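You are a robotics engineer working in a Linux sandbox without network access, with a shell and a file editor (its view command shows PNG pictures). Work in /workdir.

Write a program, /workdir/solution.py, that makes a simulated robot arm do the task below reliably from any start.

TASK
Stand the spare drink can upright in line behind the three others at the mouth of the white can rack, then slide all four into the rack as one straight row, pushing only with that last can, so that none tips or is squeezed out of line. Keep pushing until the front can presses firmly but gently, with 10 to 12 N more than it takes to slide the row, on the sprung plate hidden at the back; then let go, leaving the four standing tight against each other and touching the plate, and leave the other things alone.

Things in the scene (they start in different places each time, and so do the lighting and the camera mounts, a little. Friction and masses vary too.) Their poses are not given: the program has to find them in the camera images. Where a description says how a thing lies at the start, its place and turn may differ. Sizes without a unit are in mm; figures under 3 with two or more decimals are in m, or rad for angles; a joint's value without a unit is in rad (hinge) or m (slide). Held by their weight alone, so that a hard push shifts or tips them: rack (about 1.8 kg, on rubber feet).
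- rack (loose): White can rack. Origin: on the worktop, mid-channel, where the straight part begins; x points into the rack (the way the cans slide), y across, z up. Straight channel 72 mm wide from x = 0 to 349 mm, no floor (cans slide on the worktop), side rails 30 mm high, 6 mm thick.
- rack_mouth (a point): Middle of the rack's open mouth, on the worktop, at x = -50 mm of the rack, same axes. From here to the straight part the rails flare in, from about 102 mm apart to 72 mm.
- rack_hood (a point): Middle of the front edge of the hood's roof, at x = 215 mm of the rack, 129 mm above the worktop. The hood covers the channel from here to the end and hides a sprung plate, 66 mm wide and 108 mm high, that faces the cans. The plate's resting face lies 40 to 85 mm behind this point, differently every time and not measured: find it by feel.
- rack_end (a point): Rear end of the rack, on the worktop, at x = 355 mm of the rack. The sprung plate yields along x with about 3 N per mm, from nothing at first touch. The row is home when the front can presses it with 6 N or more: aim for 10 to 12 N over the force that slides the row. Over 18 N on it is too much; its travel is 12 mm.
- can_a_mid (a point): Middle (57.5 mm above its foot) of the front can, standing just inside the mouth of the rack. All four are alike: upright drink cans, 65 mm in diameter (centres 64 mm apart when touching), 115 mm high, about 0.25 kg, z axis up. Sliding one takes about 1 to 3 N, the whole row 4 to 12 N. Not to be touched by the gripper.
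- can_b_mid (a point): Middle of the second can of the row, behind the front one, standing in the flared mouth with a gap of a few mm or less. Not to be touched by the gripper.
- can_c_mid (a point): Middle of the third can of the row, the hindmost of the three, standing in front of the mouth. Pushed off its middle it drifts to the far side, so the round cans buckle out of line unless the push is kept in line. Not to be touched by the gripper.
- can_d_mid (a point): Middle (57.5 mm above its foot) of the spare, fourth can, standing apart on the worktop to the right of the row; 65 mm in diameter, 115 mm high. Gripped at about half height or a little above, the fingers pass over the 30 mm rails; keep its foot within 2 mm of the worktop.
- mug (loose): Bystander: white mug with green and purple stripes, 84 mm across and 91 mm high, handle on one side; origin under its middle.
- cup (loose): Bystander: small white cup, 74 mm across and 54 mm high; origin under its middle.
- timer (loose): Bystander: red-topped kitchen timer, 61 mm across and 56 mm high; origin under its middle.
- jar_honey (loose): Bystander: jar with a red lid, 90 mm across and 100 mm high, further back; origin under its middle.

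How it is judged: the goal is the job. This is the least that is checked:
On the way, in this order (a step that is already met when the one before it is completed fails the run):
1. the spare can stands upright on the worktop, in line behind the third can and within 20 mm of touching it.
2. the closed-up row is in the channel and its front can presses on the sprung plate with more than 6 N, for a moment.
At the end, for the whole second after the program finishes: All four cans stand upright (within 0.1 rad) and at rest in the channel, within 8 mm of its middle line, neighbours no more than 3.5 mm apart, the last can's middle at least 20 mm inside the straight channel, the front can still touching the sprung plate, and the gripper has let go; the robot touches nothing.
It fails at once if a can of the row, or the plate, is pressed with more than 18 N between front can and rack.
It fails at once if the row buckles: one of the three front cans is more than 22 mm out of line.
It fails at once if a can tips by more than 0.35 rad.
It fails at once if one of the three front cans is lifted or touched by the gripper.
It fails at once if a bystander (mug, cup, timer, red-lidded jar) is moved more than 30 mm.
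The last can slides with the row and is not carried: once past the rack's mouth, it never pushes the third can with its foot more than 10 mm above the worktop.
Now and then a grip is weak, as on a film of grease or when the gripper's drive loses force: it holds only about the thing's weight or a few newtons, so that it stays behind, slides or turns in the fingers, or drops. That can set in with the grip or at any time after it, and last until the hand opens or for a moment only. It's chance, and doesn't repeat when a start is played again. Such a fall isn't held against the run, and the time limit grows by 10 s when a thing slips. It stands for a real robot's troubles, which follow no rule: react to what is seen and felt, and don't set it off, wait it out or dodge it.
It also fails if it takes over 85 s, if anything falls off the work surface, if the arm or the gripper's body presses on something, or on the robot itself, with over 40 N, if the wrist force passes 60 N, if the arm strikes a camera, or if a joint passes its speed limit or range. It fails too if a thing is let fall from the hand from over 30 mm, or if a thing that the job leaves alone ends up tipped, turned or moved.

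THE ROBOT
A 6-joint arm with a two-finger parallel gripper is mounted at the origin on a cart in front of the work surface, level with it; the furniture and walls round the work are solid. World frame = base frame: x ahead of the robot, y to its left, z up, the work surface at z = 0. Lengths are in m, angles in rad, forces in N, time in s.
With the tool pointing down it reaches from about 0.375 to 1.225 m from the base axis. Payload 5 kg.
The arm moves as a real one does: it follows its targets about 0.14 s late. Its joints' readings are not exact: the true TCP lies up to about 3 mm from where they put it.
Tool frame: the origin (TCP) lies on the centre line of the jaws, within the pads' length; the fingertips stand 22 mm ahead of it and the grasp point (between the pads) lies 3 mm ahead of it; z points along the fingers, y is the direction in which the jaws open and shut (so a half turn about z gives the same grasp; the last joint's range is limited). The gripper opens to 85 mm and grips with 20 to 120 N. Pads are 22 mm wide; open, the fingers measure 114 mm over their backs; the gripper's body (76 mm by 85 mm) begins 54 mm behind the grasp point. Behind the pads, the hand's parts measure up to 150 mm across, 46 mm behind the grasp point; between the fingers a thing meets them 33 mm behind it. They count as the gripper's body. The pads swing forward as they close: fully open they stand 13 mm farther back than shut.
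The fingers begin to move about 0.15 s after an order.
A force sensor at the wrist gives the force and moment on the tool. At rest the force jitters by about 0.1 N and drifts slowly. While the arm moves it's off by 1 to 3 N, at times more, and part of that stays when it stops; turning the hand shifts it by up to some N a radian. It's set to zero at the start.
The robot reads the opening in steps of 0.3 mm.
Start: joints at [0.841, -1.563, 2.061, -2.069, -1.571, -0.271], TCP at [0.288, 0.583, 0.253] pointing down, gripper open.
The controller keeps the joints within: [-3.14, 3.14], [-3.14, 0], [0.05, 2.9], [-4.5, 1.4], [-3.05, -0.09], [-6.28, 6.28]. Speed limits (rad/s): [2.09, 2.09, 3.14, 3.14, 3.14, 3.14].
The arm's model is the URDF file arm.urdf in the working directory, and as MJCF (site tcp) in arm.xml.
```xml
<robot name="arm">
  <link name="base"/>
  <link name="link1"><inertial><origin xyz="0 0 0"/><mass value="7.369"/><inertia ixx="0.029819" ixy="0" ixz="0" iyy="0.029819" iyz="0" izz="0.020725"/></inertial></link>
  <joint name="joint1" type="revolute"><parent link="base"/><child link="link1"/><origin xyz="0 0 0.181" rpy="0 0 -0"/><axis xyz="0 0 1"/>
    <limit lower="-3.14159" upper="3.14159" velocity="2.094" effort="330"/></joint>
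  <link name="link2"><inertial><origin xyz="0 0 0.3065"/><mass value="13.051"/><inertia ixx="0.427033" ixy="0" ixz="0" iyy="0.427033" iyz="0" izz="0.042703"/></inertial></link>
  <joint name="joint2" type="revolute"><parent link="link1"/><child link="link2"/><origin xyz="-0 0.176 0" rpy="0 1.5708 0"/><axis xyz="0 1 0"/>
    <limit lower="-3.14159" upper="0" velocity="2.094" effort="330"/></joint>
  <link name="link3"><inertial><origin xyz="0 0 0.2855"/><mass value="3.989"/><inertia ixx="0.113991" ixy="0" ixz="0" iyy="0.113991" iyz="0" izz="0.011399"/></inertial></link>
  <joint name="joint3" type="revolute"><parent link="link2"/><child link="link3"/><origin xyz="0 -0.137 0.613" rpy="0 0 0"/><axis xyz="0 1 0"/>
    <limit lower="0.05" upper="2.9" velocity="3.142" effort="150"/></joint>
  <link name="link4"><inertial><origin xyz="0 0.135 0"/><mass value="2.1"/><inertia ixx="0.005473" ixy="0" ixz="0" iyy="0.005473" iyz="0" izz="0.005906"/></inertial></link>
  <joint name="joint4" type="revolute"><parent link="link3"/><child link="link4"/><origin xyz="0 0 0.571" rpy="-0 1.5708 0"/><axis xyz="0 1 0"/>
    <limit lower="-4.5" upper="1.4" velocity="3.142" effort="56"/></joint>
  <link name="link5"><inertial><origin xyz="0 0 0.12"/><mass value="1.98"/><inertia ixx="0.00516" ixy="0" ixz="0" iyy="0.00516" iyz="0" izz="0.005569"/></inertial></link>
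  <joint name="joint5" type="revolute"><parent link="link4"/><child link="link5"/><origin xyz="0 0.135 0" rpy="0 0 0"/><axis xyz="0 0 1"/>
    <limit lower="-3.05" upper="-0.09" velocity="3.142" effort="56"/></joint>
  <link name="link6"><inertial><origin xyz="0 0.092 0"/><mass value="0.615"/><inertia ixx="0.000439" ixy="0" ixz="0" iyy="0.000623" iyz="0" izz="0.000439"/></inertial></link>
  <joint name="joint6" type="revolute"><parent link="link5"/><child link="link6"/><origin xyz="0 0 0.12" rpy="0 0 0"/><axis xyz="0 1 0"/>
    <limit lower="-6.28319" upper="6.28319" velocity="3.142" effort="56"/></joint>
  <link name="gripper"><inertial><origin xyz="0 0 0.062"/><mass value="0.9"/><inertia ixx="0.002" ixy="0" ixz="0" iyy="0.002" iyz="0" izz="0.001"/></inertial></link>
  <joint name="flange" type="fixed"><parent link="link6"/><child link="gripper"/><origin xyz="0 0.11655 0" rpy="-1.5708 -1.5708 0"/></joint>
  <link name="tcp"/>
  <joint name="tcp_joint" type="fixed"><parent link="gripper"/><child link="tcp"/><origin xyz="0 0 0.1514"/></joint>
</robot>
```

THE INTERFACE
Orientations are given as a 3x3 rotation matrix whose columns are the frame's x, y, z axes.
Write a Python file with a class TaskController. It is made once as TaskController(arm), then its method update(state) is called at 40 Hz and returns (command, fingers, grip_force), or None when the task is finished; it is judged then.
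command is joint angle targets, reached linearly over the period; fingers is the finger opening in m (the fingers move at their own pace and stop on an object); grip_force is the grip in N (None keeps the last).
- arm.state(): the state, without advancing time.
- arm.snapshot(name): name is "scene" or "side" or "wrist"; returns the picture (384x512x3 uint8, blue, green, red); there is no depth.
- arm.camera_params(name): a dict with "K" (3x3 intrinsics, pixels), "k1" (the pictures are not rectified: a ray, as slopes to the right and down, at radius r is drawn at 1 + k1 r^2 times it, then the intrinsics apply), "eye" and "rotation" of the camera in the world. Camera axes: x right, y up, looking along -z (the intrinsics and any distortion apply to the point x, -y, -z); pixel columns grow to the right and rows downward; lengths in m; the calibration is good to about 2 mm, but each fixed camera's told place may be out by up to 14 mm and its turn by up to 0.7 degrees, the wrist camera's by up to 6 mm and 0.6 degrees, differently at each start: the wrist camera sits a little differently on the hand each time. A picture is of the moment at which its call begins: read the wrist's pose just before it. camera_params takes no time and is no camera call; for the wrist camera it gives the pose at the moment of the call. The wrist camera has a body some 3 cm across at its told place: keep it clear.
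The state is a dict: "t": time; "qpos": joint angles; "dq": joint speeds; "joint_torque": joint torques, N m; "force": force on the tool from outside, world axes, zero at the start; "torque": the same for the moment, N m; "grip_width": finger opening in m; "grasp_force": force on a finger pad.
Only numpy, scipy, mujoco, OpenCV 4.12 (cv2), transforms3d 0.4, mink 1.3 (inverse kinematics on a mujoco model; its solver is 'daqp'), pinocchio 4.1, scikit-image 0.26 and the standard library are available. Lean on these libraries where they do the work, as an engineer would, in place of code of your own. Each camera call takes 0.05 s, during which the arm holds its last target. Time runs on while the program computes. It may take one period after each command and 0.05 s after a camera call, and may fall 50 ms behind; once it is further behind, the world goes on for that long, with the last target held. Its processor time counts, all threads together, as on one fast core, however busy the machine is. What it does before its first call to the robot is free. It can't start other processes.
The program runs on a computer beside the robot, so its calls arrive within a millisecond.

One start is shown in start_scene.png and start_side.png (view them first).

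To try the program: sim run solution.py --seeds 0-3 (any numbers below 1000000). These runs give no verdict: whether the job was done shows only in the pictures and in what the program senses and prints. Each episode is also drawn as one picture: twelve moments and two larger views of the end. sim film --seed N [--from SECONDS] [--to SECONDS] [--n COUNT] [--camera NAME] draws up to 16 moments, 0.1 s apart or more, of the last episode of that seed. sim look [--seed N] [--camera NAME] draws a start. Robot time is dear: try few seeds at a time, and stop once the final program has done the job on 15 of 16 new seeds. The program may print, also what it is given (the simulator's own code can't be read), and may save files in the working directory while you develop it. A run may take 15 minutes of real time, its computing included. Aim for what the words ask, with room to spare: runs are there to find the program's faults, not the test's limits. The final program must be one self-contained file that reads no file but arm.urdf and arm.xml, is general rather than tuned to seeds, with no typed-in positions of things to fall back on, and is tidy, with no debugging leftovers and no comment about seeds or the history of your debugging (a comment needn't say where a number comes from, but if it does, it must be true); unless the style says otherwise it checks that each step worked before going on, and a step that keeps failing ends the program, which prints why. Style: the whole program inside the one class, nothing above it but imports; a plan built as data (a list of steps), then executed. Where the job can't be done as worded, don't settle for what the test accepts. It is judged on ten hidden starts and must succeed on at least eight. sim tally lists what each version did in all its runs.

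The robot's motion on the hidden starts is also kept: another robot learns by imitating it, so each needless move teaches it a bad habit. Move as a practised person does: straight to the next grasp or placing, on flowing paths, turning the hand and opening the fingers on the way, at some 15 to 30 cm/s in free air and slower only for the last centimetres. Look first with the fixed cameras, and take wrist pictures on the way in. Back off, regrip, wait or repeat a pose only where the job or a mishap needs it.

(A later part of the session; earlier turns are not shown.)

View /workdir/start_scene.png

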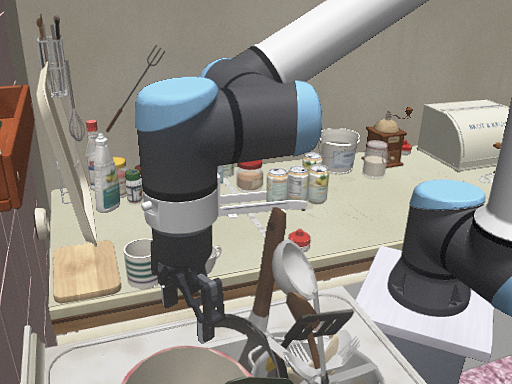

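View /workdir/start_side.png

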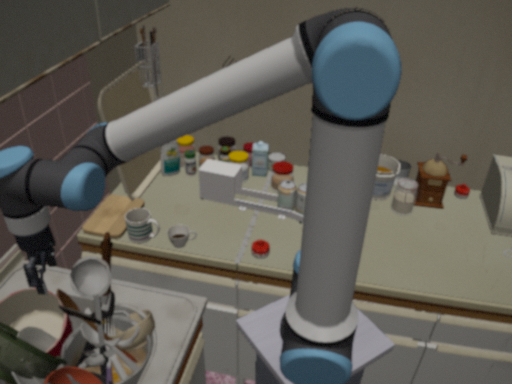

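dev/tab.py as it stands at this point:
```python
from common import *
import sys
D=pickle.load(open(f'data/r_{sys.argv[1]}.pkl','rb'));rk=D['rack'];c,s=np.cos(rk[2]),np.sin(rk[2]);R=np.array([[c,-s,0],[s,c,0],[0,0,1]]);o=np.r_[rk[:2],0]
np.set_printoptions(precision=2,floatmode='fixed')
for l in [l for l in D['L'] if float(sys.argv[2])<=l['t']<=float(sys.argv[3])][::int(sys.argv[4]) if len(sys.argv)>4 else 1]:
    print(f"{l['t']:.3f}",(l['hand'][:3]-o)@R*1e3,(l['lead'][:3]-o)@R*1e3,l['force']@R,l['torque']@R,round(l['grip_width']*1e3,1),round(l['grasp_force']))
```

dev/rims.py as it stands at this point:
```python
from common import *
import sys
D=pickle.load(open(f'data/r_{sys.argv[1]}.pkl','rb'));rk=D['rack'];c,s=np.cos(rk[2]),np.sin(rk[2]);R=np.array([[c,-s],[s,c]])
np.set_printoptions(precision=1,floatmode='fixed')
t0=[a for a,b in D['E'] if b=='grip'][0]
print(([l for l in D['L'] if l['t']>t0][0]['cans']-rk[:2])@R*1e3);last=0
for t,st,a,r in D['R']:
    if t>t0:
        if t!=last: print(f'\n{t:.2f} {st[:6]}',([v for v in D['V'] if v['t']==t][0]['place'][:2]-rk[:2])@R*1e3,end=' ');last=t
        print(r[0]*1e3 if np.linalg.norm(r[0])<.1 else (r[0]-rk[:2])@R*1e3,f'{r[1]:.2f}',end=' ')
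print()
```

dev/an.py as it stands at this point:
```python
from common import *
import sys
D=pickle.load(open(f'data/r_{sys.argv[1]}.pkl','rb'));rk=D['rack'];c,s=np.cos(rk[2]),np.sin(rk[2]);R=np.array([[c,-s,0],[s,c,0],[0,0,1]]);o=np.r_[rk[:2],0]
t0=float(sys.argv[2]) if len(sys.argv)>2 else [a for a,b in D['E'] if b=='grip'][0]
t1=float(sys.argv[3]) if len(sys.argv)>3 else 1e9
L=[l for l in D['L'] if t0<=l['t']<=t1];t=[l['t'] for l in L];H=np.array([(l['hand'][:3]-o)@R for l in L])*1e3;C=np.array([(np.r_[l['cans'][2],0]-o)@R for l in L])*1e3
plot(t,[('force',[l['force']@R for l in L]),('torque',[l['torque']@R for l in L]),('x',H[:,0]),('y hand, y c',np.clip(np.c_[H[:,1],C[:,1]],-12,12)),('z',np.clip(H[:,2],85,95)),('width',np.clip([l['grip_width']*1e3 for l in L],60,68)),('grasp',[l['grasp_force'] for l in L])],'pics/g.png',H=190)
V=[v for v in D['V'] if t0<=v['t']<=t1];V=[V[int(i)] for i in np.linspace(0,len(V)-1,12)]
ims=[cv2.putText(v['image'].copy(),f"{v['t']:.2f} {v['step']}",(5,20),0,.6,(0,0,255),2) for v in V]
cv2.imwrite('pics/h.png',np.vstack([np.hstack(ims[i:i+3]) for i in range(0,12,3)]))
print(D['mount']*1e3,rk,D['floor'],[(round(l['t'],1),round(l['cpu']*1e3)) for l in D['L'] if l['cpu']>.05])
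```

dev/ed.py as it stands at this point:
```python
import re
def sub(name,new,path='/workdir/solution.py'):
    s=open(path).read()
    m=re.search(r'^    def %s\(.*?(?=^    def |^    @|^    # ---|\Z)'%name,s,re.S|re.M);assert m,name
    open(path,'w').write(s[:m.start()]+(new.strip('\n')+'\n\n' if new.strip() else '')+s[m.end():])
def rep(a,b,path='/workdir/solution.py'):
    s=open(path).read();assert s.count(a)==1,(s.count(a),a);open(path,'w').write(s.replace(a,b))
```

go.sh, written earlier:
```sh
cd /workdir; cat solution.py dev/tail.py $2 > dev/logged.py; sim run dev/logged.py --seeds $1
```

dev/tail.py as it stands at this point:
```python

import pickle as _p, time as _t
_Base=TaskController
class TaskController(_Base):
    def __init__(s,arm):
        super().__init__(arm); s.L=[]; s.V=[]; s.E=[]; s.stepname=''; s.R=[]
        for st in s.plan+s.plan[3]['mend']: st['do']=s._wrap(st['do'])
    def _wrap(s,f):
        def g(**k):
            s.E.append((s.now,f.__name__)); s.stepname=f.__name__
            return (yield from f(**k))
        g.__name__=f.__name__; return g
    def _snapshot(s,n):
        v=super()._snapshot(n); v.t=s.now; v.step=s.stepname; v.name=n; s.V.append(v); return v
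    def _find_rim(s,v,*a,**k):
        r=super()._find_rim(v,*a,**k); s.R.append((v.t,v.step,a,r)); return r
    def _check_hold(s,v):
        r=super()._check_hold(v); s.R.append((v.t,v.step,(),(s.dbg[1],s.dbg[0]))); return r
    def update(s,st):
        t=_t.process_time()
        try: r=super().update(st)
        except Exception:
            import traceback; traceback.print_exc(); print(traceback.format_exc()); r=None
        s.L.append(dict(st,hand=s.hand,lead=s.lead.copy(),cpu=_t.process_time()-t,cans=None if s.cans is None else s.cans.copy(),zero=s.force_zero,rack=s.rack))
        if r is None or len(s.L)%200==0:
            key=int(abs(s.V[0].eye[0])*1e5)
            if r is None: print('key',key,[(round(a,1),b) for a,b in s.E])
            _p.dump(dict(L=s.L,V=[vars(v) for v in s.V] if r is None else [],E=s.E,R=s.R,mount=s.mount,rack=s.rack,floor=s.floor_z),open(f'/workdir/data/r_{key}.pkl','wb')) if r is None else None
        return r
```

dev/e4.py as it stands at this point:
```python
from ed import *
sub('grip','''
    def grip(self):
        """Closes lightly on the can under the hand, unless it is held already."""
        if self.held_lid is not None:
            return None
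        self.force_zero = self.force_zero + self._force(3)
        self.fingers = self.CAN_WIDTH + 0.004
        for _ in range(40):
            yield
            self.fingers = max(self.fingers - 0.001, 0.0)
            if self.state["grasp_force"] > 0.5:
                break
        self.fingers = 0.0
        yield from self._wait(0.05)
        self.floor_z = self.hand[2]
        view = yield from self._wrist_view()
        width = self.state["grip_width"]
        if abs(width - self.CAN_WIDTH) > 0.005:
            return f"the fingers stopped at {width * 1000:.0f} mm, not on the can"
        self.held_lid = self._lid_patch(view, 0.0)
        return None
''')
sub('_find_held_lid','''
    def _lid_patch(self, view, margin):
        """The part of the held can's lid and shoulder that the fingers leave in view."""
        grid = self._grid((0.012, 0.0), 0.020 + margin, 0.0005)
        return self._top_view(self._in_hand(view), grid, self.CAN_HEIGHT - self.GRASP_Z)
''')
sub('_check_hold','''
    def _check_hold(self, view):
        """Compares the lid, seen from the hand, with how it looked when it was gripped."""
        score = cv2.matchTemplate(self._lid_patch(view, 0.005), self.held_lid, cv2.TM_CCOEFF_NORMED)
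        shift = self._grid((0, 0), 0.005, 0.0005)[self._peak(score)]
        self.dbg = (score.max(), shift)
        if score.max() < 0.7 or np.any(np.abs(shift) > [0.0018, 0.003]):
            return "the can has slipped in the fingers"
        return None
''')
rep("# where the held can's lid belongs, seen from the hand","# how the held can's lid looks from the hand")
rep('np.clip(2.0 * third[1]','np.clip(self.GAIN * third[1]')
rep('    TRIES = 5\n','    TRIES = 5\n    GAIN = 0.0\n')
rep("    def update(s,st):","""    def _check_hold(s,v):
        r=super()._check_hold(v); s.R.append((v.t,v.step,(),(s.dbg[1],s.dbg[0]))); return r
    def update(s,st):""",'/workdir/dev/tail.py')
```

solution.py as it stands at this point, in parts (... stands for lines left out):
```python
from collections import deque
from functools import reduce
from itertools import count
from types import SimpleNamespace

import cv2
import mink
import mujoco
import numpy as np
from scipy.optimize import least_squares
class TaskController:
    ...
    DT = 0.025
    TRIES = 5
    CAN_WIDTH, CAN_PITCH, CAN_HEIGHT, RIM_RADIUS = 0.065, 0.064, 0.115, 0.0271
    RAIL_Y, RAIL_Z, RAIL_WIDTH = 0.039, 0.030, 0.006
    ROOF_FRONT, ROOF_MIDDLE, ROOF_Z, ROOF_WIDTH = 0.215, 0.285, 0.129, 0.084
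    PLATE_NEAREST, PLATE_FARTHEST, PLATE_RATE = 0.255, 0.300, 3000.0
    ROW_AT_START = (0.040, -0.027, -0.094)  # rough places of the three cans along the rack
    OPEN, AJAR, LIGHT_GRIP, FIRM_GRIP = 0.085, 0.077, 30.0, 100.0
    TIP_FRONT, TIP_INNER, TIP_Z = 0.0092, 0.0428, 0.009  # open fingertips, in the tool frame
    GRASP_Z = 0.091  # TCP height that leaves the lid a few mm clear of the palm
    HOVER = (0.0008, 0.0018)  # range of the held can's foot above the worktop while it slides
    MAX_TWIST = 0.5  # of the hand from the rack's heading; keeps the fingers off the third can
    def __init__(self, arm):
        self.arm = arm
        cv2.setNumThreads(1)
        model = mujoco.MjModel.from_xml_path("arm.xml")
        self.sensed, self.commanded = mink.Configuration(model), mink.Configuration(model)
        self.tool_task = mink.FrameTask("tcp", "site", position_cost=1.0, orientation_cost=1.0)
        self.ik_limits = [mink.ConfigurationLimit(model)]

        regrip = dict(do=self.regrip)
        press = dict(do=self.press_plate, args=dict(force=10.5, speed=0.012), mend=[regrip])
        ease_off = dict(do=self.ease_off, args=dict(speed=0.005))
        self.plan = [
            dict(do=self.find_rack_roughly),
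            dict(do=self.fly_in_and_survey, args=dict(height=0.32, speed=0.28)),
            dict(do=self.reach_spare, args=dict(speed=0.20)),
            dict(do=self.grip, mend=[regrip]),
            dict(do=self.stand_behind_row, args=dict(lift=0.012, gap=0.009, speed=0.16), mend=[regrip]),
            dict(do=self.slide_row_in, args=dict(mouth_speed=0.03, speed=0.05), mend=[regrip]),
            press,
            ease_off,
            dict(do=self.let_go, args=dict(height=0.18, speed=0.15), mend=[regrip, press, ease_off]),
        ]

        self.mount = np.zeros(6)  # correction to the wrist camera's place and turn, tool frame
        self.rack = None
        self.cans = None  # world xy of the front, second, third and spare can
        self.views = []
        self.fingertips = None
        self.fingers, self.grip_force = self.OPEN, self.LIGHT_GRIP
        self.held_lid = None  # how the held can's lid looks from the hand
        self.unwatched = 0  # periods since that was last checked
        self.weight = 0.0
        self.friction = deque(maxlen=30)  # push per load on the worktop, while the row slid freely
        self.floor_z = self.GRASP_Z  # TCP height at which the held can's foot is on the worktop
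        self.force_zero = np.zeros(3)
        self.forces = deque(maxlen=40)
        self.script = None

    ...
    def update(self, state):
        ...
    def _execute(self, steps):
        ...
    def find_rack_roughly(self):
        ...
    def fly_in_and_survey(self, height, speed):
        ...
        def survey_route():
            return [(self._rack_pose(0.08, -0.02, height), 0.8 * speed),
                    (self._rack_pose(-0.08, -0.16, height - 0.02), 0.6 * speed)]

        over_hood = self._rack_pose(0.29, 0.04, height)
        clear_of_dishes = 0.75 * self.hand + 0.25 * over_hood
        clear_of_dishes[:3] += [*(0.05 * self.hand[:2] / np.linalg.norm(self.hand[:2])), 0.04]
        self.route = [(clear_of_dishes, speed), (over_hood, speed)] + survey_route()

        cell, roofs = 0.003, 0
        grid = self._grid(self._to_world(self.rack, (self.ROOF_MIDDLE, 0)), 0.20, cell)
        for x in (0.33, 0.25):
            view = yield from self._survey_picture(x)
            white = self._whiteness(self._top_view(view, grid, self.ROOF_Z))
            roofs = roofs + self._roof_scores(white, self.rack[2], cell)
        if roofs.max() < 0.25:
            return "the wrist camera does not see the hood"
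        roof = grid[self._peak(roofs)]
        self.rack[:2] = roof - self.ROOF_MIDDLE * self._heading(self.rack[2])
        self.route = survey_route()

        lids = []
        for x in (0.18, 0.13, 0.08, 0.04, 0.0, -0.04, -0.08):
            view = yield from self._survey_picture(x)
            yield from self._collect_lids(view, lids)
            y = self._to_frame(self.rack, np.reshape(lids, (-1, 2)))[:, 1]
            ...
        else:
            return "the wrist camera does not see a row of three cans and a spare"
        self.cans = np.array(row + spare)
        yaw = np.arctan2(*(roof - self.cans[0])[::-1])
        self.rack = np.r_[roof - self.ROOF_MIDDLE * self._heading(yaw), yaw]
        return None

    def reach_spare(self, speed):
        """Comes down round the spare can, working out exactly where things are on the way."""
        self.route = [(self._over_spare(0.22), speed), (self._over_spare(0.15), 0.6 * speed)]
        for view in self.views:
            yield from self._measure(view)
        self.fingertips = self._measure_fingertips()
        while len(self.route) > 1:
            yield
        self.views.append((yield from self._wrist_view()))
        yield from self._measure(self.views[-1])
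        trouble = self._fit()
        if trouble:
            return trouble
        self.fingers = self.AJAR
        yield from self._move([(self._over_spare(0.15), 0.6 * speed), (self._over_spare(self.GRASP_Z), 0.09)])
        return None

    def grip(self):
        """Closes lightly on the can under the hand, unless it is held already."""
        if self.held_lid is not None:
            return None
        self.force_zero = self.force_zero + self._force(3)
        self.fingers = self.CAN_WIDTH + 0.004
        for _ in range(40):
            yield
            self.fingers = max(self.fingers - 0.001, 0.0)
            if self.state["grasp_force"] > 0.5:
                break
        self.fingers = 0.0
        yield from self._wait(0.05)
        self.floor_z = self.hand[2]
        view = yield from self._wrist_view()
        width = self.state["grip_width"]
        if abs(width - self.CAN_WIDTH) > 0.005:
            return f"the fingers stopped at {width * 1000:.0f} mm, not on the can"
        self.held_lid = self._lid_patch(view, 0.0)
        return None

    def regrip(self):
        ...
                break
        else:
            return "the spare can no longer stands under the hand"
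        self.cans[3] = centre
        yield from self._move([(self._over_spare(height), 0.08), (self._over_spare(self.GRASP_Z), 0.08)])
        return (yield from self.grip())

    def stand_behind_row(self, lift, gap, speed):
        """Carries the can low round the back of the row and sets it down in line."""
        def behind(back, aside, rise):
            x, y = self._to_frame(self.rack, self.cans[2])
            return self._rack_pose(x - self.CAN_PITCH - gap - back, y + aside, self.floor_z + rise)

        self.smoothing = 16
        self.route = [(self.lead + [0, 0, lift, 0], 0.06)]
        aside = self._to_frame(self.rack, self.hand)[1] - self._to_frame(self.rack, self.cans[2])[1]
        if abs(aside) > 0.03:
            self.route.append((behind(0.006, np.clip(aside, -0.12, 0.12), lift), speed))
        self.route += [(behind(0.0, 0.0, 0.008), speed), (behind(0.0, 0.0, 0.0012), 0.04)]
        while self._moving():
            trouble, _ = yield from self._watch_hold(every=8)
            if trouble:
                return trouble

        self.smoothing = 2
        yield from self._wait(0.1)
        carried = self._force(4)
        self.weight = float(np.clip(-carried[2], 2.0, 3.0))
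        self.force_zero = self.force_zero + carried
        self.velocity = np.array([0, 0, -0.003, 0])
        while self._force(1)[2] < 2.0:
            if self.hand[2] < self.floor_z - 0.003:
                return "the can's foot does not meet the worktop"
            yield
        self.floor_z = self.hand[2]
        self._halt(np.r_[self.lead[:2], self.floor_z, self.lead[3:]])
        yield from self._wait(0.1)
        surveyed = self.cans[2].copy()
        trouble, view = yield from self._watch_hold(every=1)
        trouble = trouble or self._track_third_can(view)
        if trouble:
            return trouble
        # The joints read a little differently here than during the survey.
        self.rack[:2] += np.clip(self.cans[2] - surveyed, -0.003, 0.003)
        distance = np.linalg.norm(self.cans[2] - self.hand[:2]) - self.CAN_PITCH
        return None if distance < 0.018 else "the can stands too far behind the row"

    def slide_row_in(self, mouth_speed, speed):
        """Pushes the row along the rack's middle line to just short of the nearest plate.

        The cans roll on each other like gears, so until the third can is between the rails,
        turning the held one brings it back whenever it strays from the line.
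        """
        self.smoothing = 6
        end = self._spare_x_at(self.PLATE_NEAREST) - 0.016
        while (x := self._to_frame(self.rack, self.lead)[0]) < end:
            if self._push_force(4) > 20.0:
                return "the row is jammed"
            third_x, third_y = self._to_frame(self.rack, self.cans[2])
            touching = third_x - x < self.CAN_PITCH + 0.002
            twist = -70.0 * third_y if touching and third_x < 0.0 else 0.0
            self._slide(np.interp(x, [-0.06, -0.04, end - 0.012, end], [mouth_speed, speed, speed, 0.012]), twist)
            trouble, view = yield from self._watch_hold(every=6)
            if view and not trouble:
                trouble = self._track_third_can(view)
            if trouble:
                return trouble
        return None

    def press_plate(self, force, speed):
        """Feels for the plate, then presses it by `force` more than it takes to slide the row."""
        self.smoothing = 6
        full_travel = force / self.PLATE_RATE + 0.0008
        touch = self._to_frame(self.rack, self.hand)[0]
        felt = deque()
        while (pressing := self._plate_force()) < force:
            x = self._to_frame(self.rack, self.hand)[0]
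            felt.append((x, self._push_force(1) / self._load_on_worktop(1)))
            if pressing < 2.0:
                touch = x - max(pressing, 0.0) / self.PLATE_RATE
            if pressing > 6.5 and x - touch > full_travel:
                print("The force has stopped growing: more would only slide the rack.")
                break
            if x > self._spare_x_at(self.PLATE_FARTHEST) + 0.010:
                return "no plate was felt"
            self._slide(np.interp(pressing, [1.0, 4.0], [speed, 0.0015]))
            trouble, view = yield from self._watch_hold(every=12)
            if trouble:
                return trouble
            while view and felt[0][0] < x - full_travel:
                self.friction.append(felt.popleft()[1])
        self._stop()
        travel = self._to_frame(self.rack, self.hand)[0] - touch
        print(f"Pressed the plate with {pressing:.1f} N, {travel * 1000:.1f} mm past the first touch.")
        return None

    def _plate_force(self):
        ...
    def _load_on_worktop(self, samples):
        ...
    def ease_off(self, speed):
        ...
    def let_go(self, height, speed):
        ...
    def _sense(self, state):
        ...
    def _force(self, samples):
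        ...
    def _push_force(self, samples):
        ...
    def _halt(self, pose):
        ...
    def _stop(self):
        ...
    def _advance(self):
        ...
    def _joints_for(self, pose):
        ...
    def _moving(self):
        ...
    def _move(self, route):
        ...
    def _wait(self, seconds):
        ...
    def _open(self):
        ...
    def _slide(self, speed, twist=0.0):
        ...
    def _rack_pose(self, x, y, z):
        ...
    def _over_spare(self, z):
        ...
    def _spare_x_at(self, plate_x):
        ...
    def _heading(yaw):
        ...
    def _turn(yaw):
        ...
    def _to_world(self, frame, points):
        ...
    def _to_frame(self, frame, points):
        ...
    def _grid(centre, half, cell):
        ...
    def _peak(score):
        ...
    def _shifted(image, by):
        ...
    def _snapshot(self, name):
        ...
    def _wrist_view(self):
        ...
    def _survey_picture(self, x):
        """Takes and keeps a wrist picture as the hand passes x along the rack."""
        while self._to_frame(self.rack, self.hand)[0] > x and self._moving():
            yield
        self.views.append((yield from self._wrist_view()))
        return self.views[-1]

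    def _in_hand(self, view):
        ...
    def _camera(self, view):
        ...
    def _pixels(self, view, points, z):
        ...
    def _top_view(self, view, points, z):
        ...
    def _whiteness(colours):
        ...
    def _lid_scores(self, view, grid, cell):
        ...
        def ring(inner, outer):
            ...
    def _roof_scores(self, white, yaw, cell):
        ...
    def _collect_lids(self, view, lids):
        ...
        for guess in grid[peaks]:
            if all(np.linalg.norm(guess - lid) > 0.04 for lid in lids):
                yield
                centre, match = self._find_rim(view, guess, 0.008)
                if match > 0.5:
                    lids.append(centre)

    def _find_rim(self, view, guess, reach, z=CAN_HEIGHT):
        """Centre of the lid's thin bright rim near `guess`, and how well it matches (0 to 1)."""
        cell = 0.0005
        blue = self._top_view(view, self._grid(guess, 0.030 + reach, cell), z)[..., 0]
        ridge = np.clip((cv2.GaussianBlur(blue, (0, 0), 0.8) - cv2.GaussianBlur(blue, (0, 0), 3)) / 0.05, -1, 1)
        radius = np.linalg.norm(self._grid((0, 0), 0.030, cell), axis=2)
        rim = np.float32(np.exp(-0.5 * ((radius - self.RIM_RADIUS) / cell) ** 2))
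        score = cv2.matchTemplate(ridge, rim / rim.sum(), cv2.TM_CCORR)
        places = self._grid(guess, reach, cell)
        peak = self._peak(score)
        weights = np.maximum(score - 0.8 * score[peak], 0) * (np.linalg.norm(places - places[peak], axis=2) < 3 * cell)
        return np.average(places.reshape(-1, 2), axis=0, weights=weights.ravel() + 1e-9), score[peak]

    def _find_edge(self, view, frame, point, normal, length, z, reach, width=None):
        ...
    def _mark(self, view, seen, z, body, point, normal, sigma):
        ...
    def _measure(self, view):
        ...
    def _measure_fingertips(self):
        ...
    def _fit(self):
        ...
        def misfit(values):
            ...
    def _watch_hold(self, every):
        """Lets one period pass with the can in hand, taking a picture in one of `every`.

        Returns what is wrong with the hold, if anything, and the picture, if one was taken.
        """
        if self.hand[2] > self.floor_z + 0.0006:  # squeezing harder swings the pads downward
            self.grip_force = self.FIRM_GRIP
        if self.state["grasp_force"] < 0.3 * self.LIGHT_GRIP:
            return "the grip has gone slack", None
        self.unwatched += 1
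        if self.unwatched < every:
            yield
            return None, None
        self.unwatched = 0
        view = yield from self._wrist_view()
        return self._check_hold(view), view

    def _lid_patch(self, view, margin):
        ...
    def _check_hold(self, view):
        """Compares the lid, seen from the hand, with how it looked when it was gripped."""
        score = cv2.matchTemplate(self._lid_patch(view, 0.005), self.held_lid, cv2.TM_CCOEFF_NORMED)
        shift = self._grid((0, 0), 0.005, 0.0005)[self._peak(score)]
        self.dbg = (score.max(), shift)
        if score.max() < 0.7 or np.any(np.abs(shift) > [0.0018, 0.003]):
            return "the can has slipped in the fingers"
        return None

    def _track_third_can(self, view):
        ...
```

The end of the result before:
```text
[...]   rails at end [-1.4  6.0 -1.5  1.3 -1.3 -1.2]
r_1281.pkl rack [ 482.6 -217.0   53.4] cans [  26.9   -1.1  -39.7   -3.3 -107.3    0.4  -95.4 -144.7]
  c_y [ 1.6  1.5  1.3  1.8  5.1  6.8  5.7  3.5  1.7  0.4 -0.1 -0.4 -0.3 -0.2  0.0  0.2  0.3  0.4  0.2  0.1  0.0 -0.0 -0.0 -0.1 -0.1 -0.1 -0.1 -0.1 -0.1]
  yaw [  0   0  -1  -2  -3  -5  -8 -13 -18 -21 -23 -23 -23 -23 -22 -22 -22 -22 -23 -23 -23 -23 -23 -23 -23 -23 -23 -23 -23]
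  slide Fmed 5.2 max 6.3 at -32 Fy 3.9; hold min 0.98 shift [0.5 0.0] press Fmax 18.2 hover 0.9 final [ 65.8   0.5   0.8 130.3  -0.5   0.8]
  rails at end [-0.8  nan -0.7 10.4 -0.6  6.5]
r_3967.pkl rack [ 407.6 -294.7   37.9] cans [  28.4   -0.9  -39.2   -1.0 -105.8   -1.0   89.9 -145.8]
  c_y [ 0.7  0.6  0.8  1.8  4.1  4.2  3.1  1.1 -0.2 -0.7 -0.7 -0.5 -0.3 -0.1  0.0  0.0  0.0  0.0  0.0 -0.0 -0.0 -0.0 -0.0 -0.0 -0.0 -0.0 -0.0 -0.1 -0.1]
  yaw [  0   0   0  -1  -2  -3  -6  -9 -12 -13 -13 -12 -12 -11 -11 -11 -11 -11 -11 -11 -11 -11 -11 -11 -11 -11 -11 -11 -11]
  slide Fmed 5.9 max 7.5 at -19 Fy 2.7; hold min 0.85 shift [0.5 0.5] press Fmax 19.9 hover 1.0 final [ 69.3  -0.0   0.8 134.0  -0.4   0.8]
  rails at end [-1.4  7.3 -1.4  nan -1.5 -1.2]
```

```bash
cd /workdir; python dev/tab.py 3967 6.9 7.7; python dev/rims.py 3967 | head -24;  python dev/an.py 3967
```

View /workdir/pics/g.png

View /workdir/pics/h.png

```text
6.900 [  89.89 -145.77   91.03] [  89.89 -145.78   91.00] [ 0.01 -0.22 -0.12] [-0.01 -0.02 -0.00] 68.0 0
6.925 [  89.89 -145.77   91.01] [  89.89 -145.78   91.00] [0.16 0.44 0.88] [ 0.22 -0.01 -0.01] 66.3 0
6.950 [  89.90 -145.75   91.01] [  89.89 -145.78   91.00] [0.12 2.17 3.18] [0.55 0.00 0.00] 65.2 4
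6.975 [  89.91 -145.84   91.14] [  89.89 -145.78   91.00] [-0.32  5.50 12.10] [1.90 0.04 0.01] 64.4 24
7.000 [  89.94 -145.90   91.28] [  89.89 -145.78   91.00] [-0.15  6.23 11.11] [2.08 0.08 0.02] 64.4 30
7.025 [  89.95 -145.85   91.30] [  89.89 -145.78   94.00] [-0.23  5.58 10.11] [1.77 0.10 0.02] 64.4 30
7.100 [  89.95 -145.85   91.30] [  89.89 -145.78   95.50] [-0.52  5.14  9.54] [1.63 0.10 0.02] 64.4 31
7.125 [  89.95 -145.85   91.30] [  89.89 -145.78   97.00] [-0.39  4.95  9.49] [1.61 0.10 0.02] 64.4 31
7.150 [  89.95 -145.85   91.31] [  89.89 -145.78   98.50] [-0.40  4.98  9.36] [1.58 0.09 0.01] 64.4 31
7.175 [  89.95 -145.85   91.28] [  89.89 -145.78  100.00] [-0.12 -2.11  0.39] [-0.57  0.04  0.11] 63.6 17
7.200 [  89.92 -145.82   91.23] [  89.89 -145.78  101.50] [-1.37  0.26 -0.03] [0.15 0.26 0.01] 63.3 20
7.225 [  89.89 -145.77   91.23] [  89.89 -145.78  103.00] [-0.64 -0.24 -0.95] [-0.08  0.08 -0.00] 63.3 20
7.250 [  89.88 -145.72   91.30] [  81.93 -145.06  103.01] [-0.73 -0.04 -1.56] [-0.04  0.05 -0.00] 63.3 18
7.275 [  89.83 -145.63   92.31] [  73.96 -144.35  103.02] [-0.91 -0.48 -0.52] [-0.06  0.09 -0.00] 63.6 11
7.350 [  89.82 -145.65   92.92] [  69.97 -143.99  103.02] [-0.43  0.81 -0.85] [ 0.04 -0.00  0.00] 63.6 9
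7.375 [  89.76 -145.69   93.55] [  89.76 -145.69   91.00] [ 0.09  0.40 -0.85] [ 0.01 -0.04  0.01] 63.6 9
7.400 [  89.65 -145.65   94.27] [  89.76 -145.69   91.00] [ 0.17  0.22 -1.38] [ 0.01 -0.07  0.01] 63.6 9
7.425 [  89.52 -145.66   94.93] [  89.76 -145.69   91.00] [-1.17  0.34  0.80] [0.18 0.04 0.00] 63.6 8
7.450 [  89.51 -145.87   95.05] [  89.76 -145.69   91.00] [-0.26  0.49  2.33] [ 0.29  0.00 -0.01] 63.6 9
7.475 [  89.55 -145.93   94.56] [  89.76 -145.69   91.00] [-0.38  0.57  1.48] [ 0.34  0.01 -0.01] 63.6 9
7.500 [  89.61 -145.85   93.82] [  89.76 -145.69   91.00] [0.06 0.87 0.58] [ 0.31  0.00 -0.00] 63.6 9
7.525 [  89.67 -145.74   93.10] [  89.76 -145.69   91.00] [0.31 0.53 0.97] [ 0.22 -0.02 -0.01] 63.6 9
7.550 [  89.69 -145.68   92.52] [  89.76 -145.69   91.00] [-0.18 -0.35  0.02] [-0.01 -0.02 -0.00] 65.8 0
7.575 [  89.70 -145.64   92.06] [  89.76 -145.69   91.00] [-0.06 -0.33  0.10] [ 0.00 -0.01 -0.00] 69.3 0
7.600 [  89.71 -145.63   91.73] [  89.76 -145.69   91.00] [-0.13 -0.29  0.10] [-0.01 -0.01 -0.00] 72.6 0
7.625 [  89.72 -145.63   91.50] [  89.76 -145.69   91.00] [-0.26 -0.21 -0.05] [-0.01 -0.01 -0.00] 76.2 0
7.650 [  89.73 -145.63   91.34] [  89.76 -145.69   91.00] [-0.43 -0.24 -0.09] [-0.02 -0.01 -0.00] 79.4 0
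7.675 [  89.74 -145.64   91.23] [  89.76 -145.69   91.00] [-0.22 -0.40 -0.09] [-0.01 -0.02 -0.00] 82.7 0
7.700 [  89.75 -145.65   91.15] [  89.76 -145.69   91.00] [-0.10 -0.06 -0.14] [ 0.00 -0.02 -0.00] 84.6 0
[[  28.4   -0.9]
 [ -39.2   -1.0]
 [-105.8   -1.0]
 [  89.9 -145.8]]

7.33 stand_ [  89.9 -145.7] [ 0.0 -0.5] 0.85 
8.07 regrip [  89.8 -145.7] [  86.6 -145.2] 0.55 
9.03 stand_ [  86.6 -145.3] [0.0 0.0] 1.00 
9.28 stand_ [  85.2 -144.8] [0.5 0.0] 0.99 
9.53 stand_ [  61.6 -142.9] [0.5 0.0] 0.99 
9.78 stand_ [  22.7 -139.4] [0.5 0.0] 0.99 
10.03 stand_ [ -17.1 -135.9] [0.5 0.0] 0.99 
10.28 stand_ [ -56.9 -132.4] [0.5 0.0] 0.99 
10.53 stand_ [ -96.8 -128.8] [0.5 0.0] 0.99 
10.78 stand_ [-136.6 -125.3] [0.5 0.0] 0.99 
11.03 stand_ [-173.0 -119.8] [0.5 0.0] 0.99 
11.28 stand_ [-183.0  -92.2] [0.5 0.0] 0.99 
11.53 stand_ [-181.5  -52.8] [0.5 0.0] 0.99 
11.78 stand_ [-179.5  -15.1] [0.5 0.0] 0.99 
12.03 stand_ [-178.8   -1.5] [0.5 0.0] 0.99 
12.88 stand_ [-178.8   -0.9] [0.5 0.0] 0.99 [-106.3    0.7] 0.82 
13.07 slide_ [-178.2   -0.7] [0.5 0.0] 0.99 [-106.2    0.7] 0.82 
13.28 slide_ [-173.4   -0.1] [0.5 0.0] 0.99 [-106.2    0.6] 0.80 
13.47 slide_ [-167.7   -0.0] [0.5 0.0] 0.99 [-102.0    0.8] 0.77 
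[  5.2266  -2.4241  -0.7415   5.9873   0.2897 -16.4369] [ 0.4076 -0.2947  0.6617] 0.09103714821664702 [(0.0, 330), (4.2, 77), (4.3, 60), (5.0, 60), (12.8, 52), (13.6, 53), (17.8, 54), (18.0, 55), (18.2, 54)]
```

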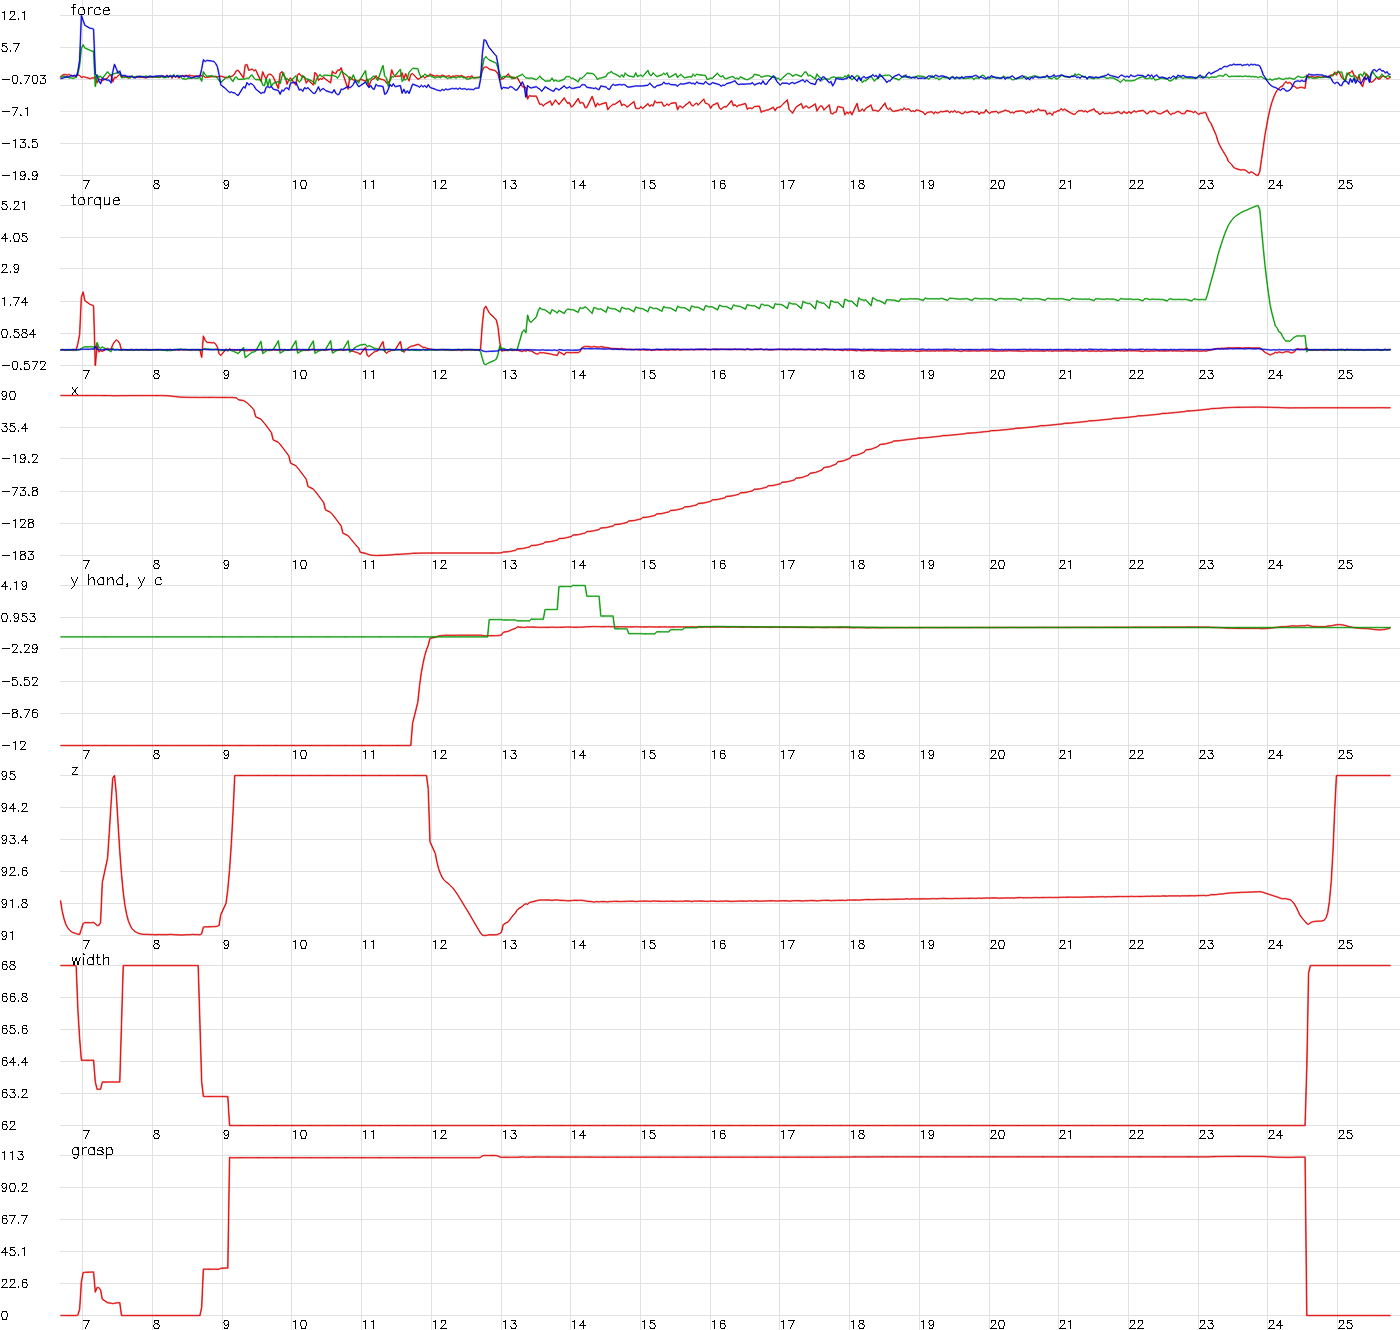

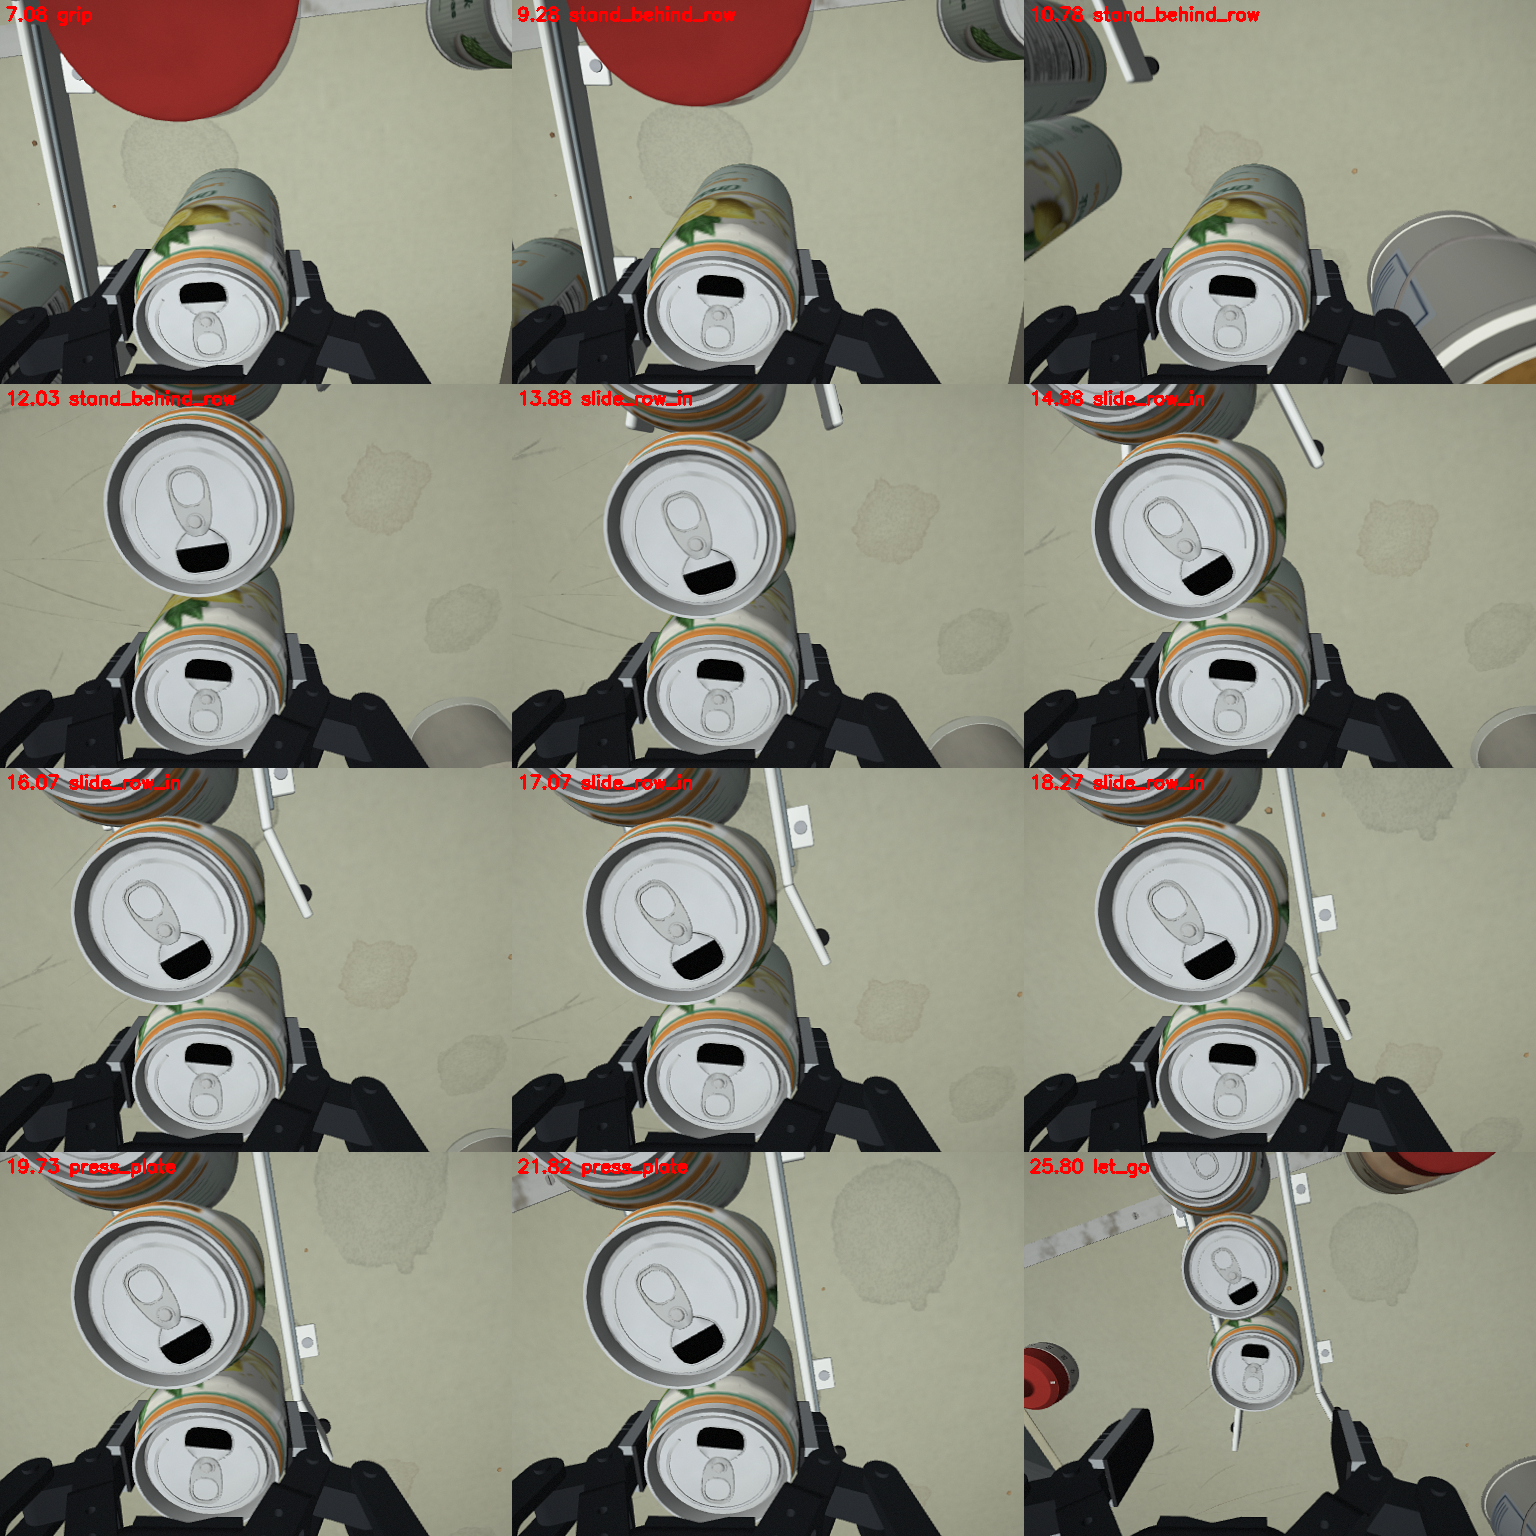

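```bash
cd /workdir; cat > dev/e7.py <<'E'
from ed import *
rep('np.clip(aside, -0.12, 0.12)','np.clip(aside, -0.09, 0.09)')
rep('from itertools import count','from itertools import combinations')
s=open('/workdir/solution.py').read()
a=s.index("            y = self._to_frame(self.rack, np.reshape(lids");b=s.index('    def reach_spare')
s=s[:a]+'''            if self._sort_cans(lids, roof):
                return None
        return "the wrist camera does not see a row of three cans and a spare"

'''+s[b:]
open('/workdir/solution.py','w').write(s)
rep('''    def _find_rim(''','''    def _sort_cans(self, lids, roof):
        """Looks for three lids in line with the hood and a fourth to their right."""
        lids = np.array(sorted(lids, key=lambda lid: np.linalg.norm(lid - roof)))
        for row in map(list, combinations(range(len(lids)), 3)):
            yaw = np.arctan2(*(roof - lids[row].mean(axis=0))[::-1])
            rack = np.r_[roof - self.ROOF_MIDDLE * self._heading(yaw), yaw]
            x, y = self._to_frame(rack, lids).T
            in_line = np.abs(y[row]).max() < 0.015 and np.abs(x[row] - self.ROW_AT_START).max() < 0.04
            if in_line and y.min() < -0.06:
                self.rack, self.cans = rack, lids[row + [np.where(y < -0.06, y, -1).argmax()]]
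                return True
        return False

    def _find_rim(''')
rep("        while self._to_frame(self.rack, self.hand)[0] > x and self._moving():","        while np.any(self._to_frame(self.rack, self.hand) > (x, 0.12)) and self._moving():")
rep('"""Takes and keeps a wrist picture as the hand passes x along the rack."""','"""Takes and keeps a wrist picture once the hand is over the rack and has passed x."""')
rep('''            touching = third_x''','''            if third_y * (self.rack[2] - self.lead[3]) > 0.005 * self.MAX_TWIST and third_x < 0.0 \\
                    and abs(self.rack[2] - self.lead[3]) > 0.95 * self.MAX_TWIST:
                return "the third can is out of line and the hand can turn no further"
            touching = third_x''')
rep('''            if third_y * (self.rack[2] - self.lead[3]) > 0.005 * self.MAX_TWIST and third_x < 0.0 \\
                    and abs(self.rack[2] - self.lead[3]) > 0.95 * self.MAX_TWIST:
                return "the third can is out of line and the hand can turn no further"
            touching = third_x - x < self.CAN_PITCH + 0.002
            twist = -70.0 * third_y if touching and third_x < 0.0 else 0.0
''','''            touching = third_x - x < self.CAN_PITCH + 0.002
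            stray = third_y if touching and third_x < 0.0 else 0.0
            if abs(stray) > 0.005 and np.sign(stray) * (self.rack[2] - self.hand[3]) > 0.95 * self.MAX_TWIST:
                return "the third can is out of line and the hand can turn no further"
''')
rep('''            self._slide(np.interp(x, [-0.06, -0.04, end - 0.012, end], [mouth_speed, speed, speed, 0.012]), twist)
''','''            pace = np.interp(x, [-0.06, -0.04, end - 0.012, end], [mouth_speed, speed, speed, 0.012])
            self._slide(pace, twist=-70.0 * stray)
''')
rep('''        felt = deque()
''','''        wary_until = touch + 0.003 if self.friction else -np.inf  # on a retry the plate may be loaded already
        felt = deque()
''')
rep("np.interp(pressing, [1.0, 4.0], [speed, 0.0015]))","np.interp(pressing, [1.0, 4.0], [0.003 if x < wary_until else speed, 0.0015]))")
rep('''        if self.state["grasp_force"] < 0.3 * self.LIGHT_GRIP:
''','''        self.squeeze = max(self.squeeze, self.state["grasp_force"])
        if self.state["grasp_force"] < 0.4 * self.squeeze:
''')
rep("        self.held_lid = self._lid_patch(view, 0.0)\n","        self.held_lid, self.squeeze = self._lid_patch(view, 0.0), self.LIGHT_GRIP\n")
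rep("        self.unwatched = 0  #","        self.squeeze = 0.0  # the most that the pads have pressed in this grip\n        self.unwatched = 0  #")
rep("        self.dbg = (score.max(), shift)\n","")
rep("periods since that was last checked","periods since the hold was last looked at")
rep("        r=super()._check_hold(v); s.R.append((v.t,v.step,(),(s.dbg[1],s.dbg[0]))); return r","""        sc=cv2.matchTemplate(s._lid_patch(v,.005),s.held_lid,cv2.TM_CCOEFF_NORMED); s.R.append((v.t,v.step,(),(s._grid((0,0),.005,.0005)[s._peak(sc)],sc.max()))); return super()._check_hold(v)""",'/workdir/dev/tail.py')
E
cd dev; python e7.py; cd ..; cat > dev/inject.py <<'E'
_B2=TaskController
class TaskController(_B2):
    """Loosens the fingers once in each stage, hiding the drop of pad force from the program."""
    def __init__(s,arm):
        super().__init__(arm); s.loose=None
        X=lambda:s._to_frame(s.rack,s.hand)[0]
        s.trig=[lambda:s.stepname=='stand_behind_row' and s.now>s.E[-1][0]+1.0,
                lambda:s.stepname=='slide_row_in' and X()>-.125, lambda:s.stepname=='slide_row_in' and X()>-.025,
                lambda:s.stepname=='press_plate' and s._plate_force()>7]
    def _sense(s,st):
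        if s.loose: st=dict(st,grasp_force=110.)
        super()._sense(st)
    def update(s,st):
        r=super().update(st)
        if r is None: return r
        if s.held_lid is None: s.loose=None
        elif s.trig and s.loose is None and s.trig[0](): s.trig.pop(0); s.loose=st['grip_width']+.0016; print(f'inject {s.now:.2f}')
        return (r[0],s.loose,20.) if s.loose else r
E
bash dev/go.sh 2,7 dev/inject.py 2>&1; python dev/sm.py 2
```

```text
seed 2: ran (25.64 s, 0.17 s of it while the program computed)
  peaks (forces smoothed over 0.04 s; joint_speed as a share of its limit): {'wrist_N': 19.19, 'joint_speed': 0.26}
  printed:
    inject 8.12
    Pressed the plate with 10.7 N, 3.6 mm past the first touch.
    The row is home.
    key 3967 [(0.0, 'find_rack_roughly'), (0.2, 'fly_in_and_survey'), (4.2, 'reach_spare'), (6.7, 'grip'), (7.1, 'stand_behind_row'), (11.1, 'slide_row_in'), (16.9, 'press_plate'), (22.2, 'ease_off'), (22.7, 'let_go')]
seed 7: ran (22.83 s, 0.28 s of it while the program computed)
  peaks (forces smoothed over 0.04 s; joint_speed as a share of its limit): {'wrist_N': 22.06, 'joint_speed': 0.23}
  printed:
    inject 8.21
    Pressed the plate with 10.5 N, 3.6 mm past the first touch.
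    The row is home.
    key 4778 [(0.0, 'find_rack_roughly'), (0.3, 'fly_in_and_survey'), (3.8, 'reach_spare'), (6.8, 'grip'), (7.2, 'stand_behind_row'), (10.8, 'slide_row_in'), (16.6, 'press_plate'), (19.4, 'ease_off'), (19.9, 'let_go')]
seed 2 drawn, picture: /workdir/pics/film_29_2.png
seed 7 drawn, picture: /workdir/pics/film_29_7.png
2 run
r_4778.pkl rack [ 462.3 -142.6   40.2] cans [  27.5    1.1  -38.5   -0.5 -106.7   -0.5  -61.4 -247.0]
  c_y [-0.1 -0.1 -0.3  5.7  7.8  8.9  4.9  0.4 -1.7 -2.0 -1.6 -1.0 -0.6 -0.3 -0.0  0.0  0.0  0.0  0.0  0.0  0.0 -0.0  0.0  0.0  0.0  0.0  0.0  0.0  0.0]
  yaw [  0   0   0   0   0  -4 -10 -16 -20 -21 -20 -19 -18 -17 -16 -16 -16 -16 -16 -16 -16 -16 -16 -16 -16 -16 -16 -16 -16]
  slide Fmed 6.6 max 8.9 at -147 Fy 2.9; hold min 0.98 shift [0.5 0.0] press Fmax 21.8 hover 1.1 final [ 38.7   1.0   0.8 102.9  -1.3   0.8]
  rails at end [-0.5  nan -0.3  9.9  nan  nan]
r_3967.pkl rack [ 407.9 -294.5   37.8] cans [  27.9   -0.6  -39.9   -0.8 -106.6   -0.8   89.6 -145.5]
  c_y [ 0.6  0.5  0.5  1.2  2.7  4.2  4.4  2.3  1.1  0.2 -0.3 -0.5 -0.4 -0.3 -0.2 -0.2 -0.1 -0.1 -0.1 -0.0 -0.0 -0.0 -0.0 -0.0 -0.1 -0.1 -0.1 -0.1 -0.1]
  yaw [  0   0   0  -1  -1  -2  -4  -7 -11 -13 -14 -14 -14 -13 -13 -13 -13 -13 -12 -12 -12 -12 -12 -12 -12 -12 -12 -12 -12]
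  slide Fmed 5.8 max 7.7 at 8 Fy 3.0; hold min 0.98 shift [0.5 0.0] press Fmax 19.6 hover 1.0 final [ 69.6   1.1   0.8 134.0  -0.7   0.8]
  rails at end [-1.2 10.0 -1.2  nan -1.1 -1.1]
```

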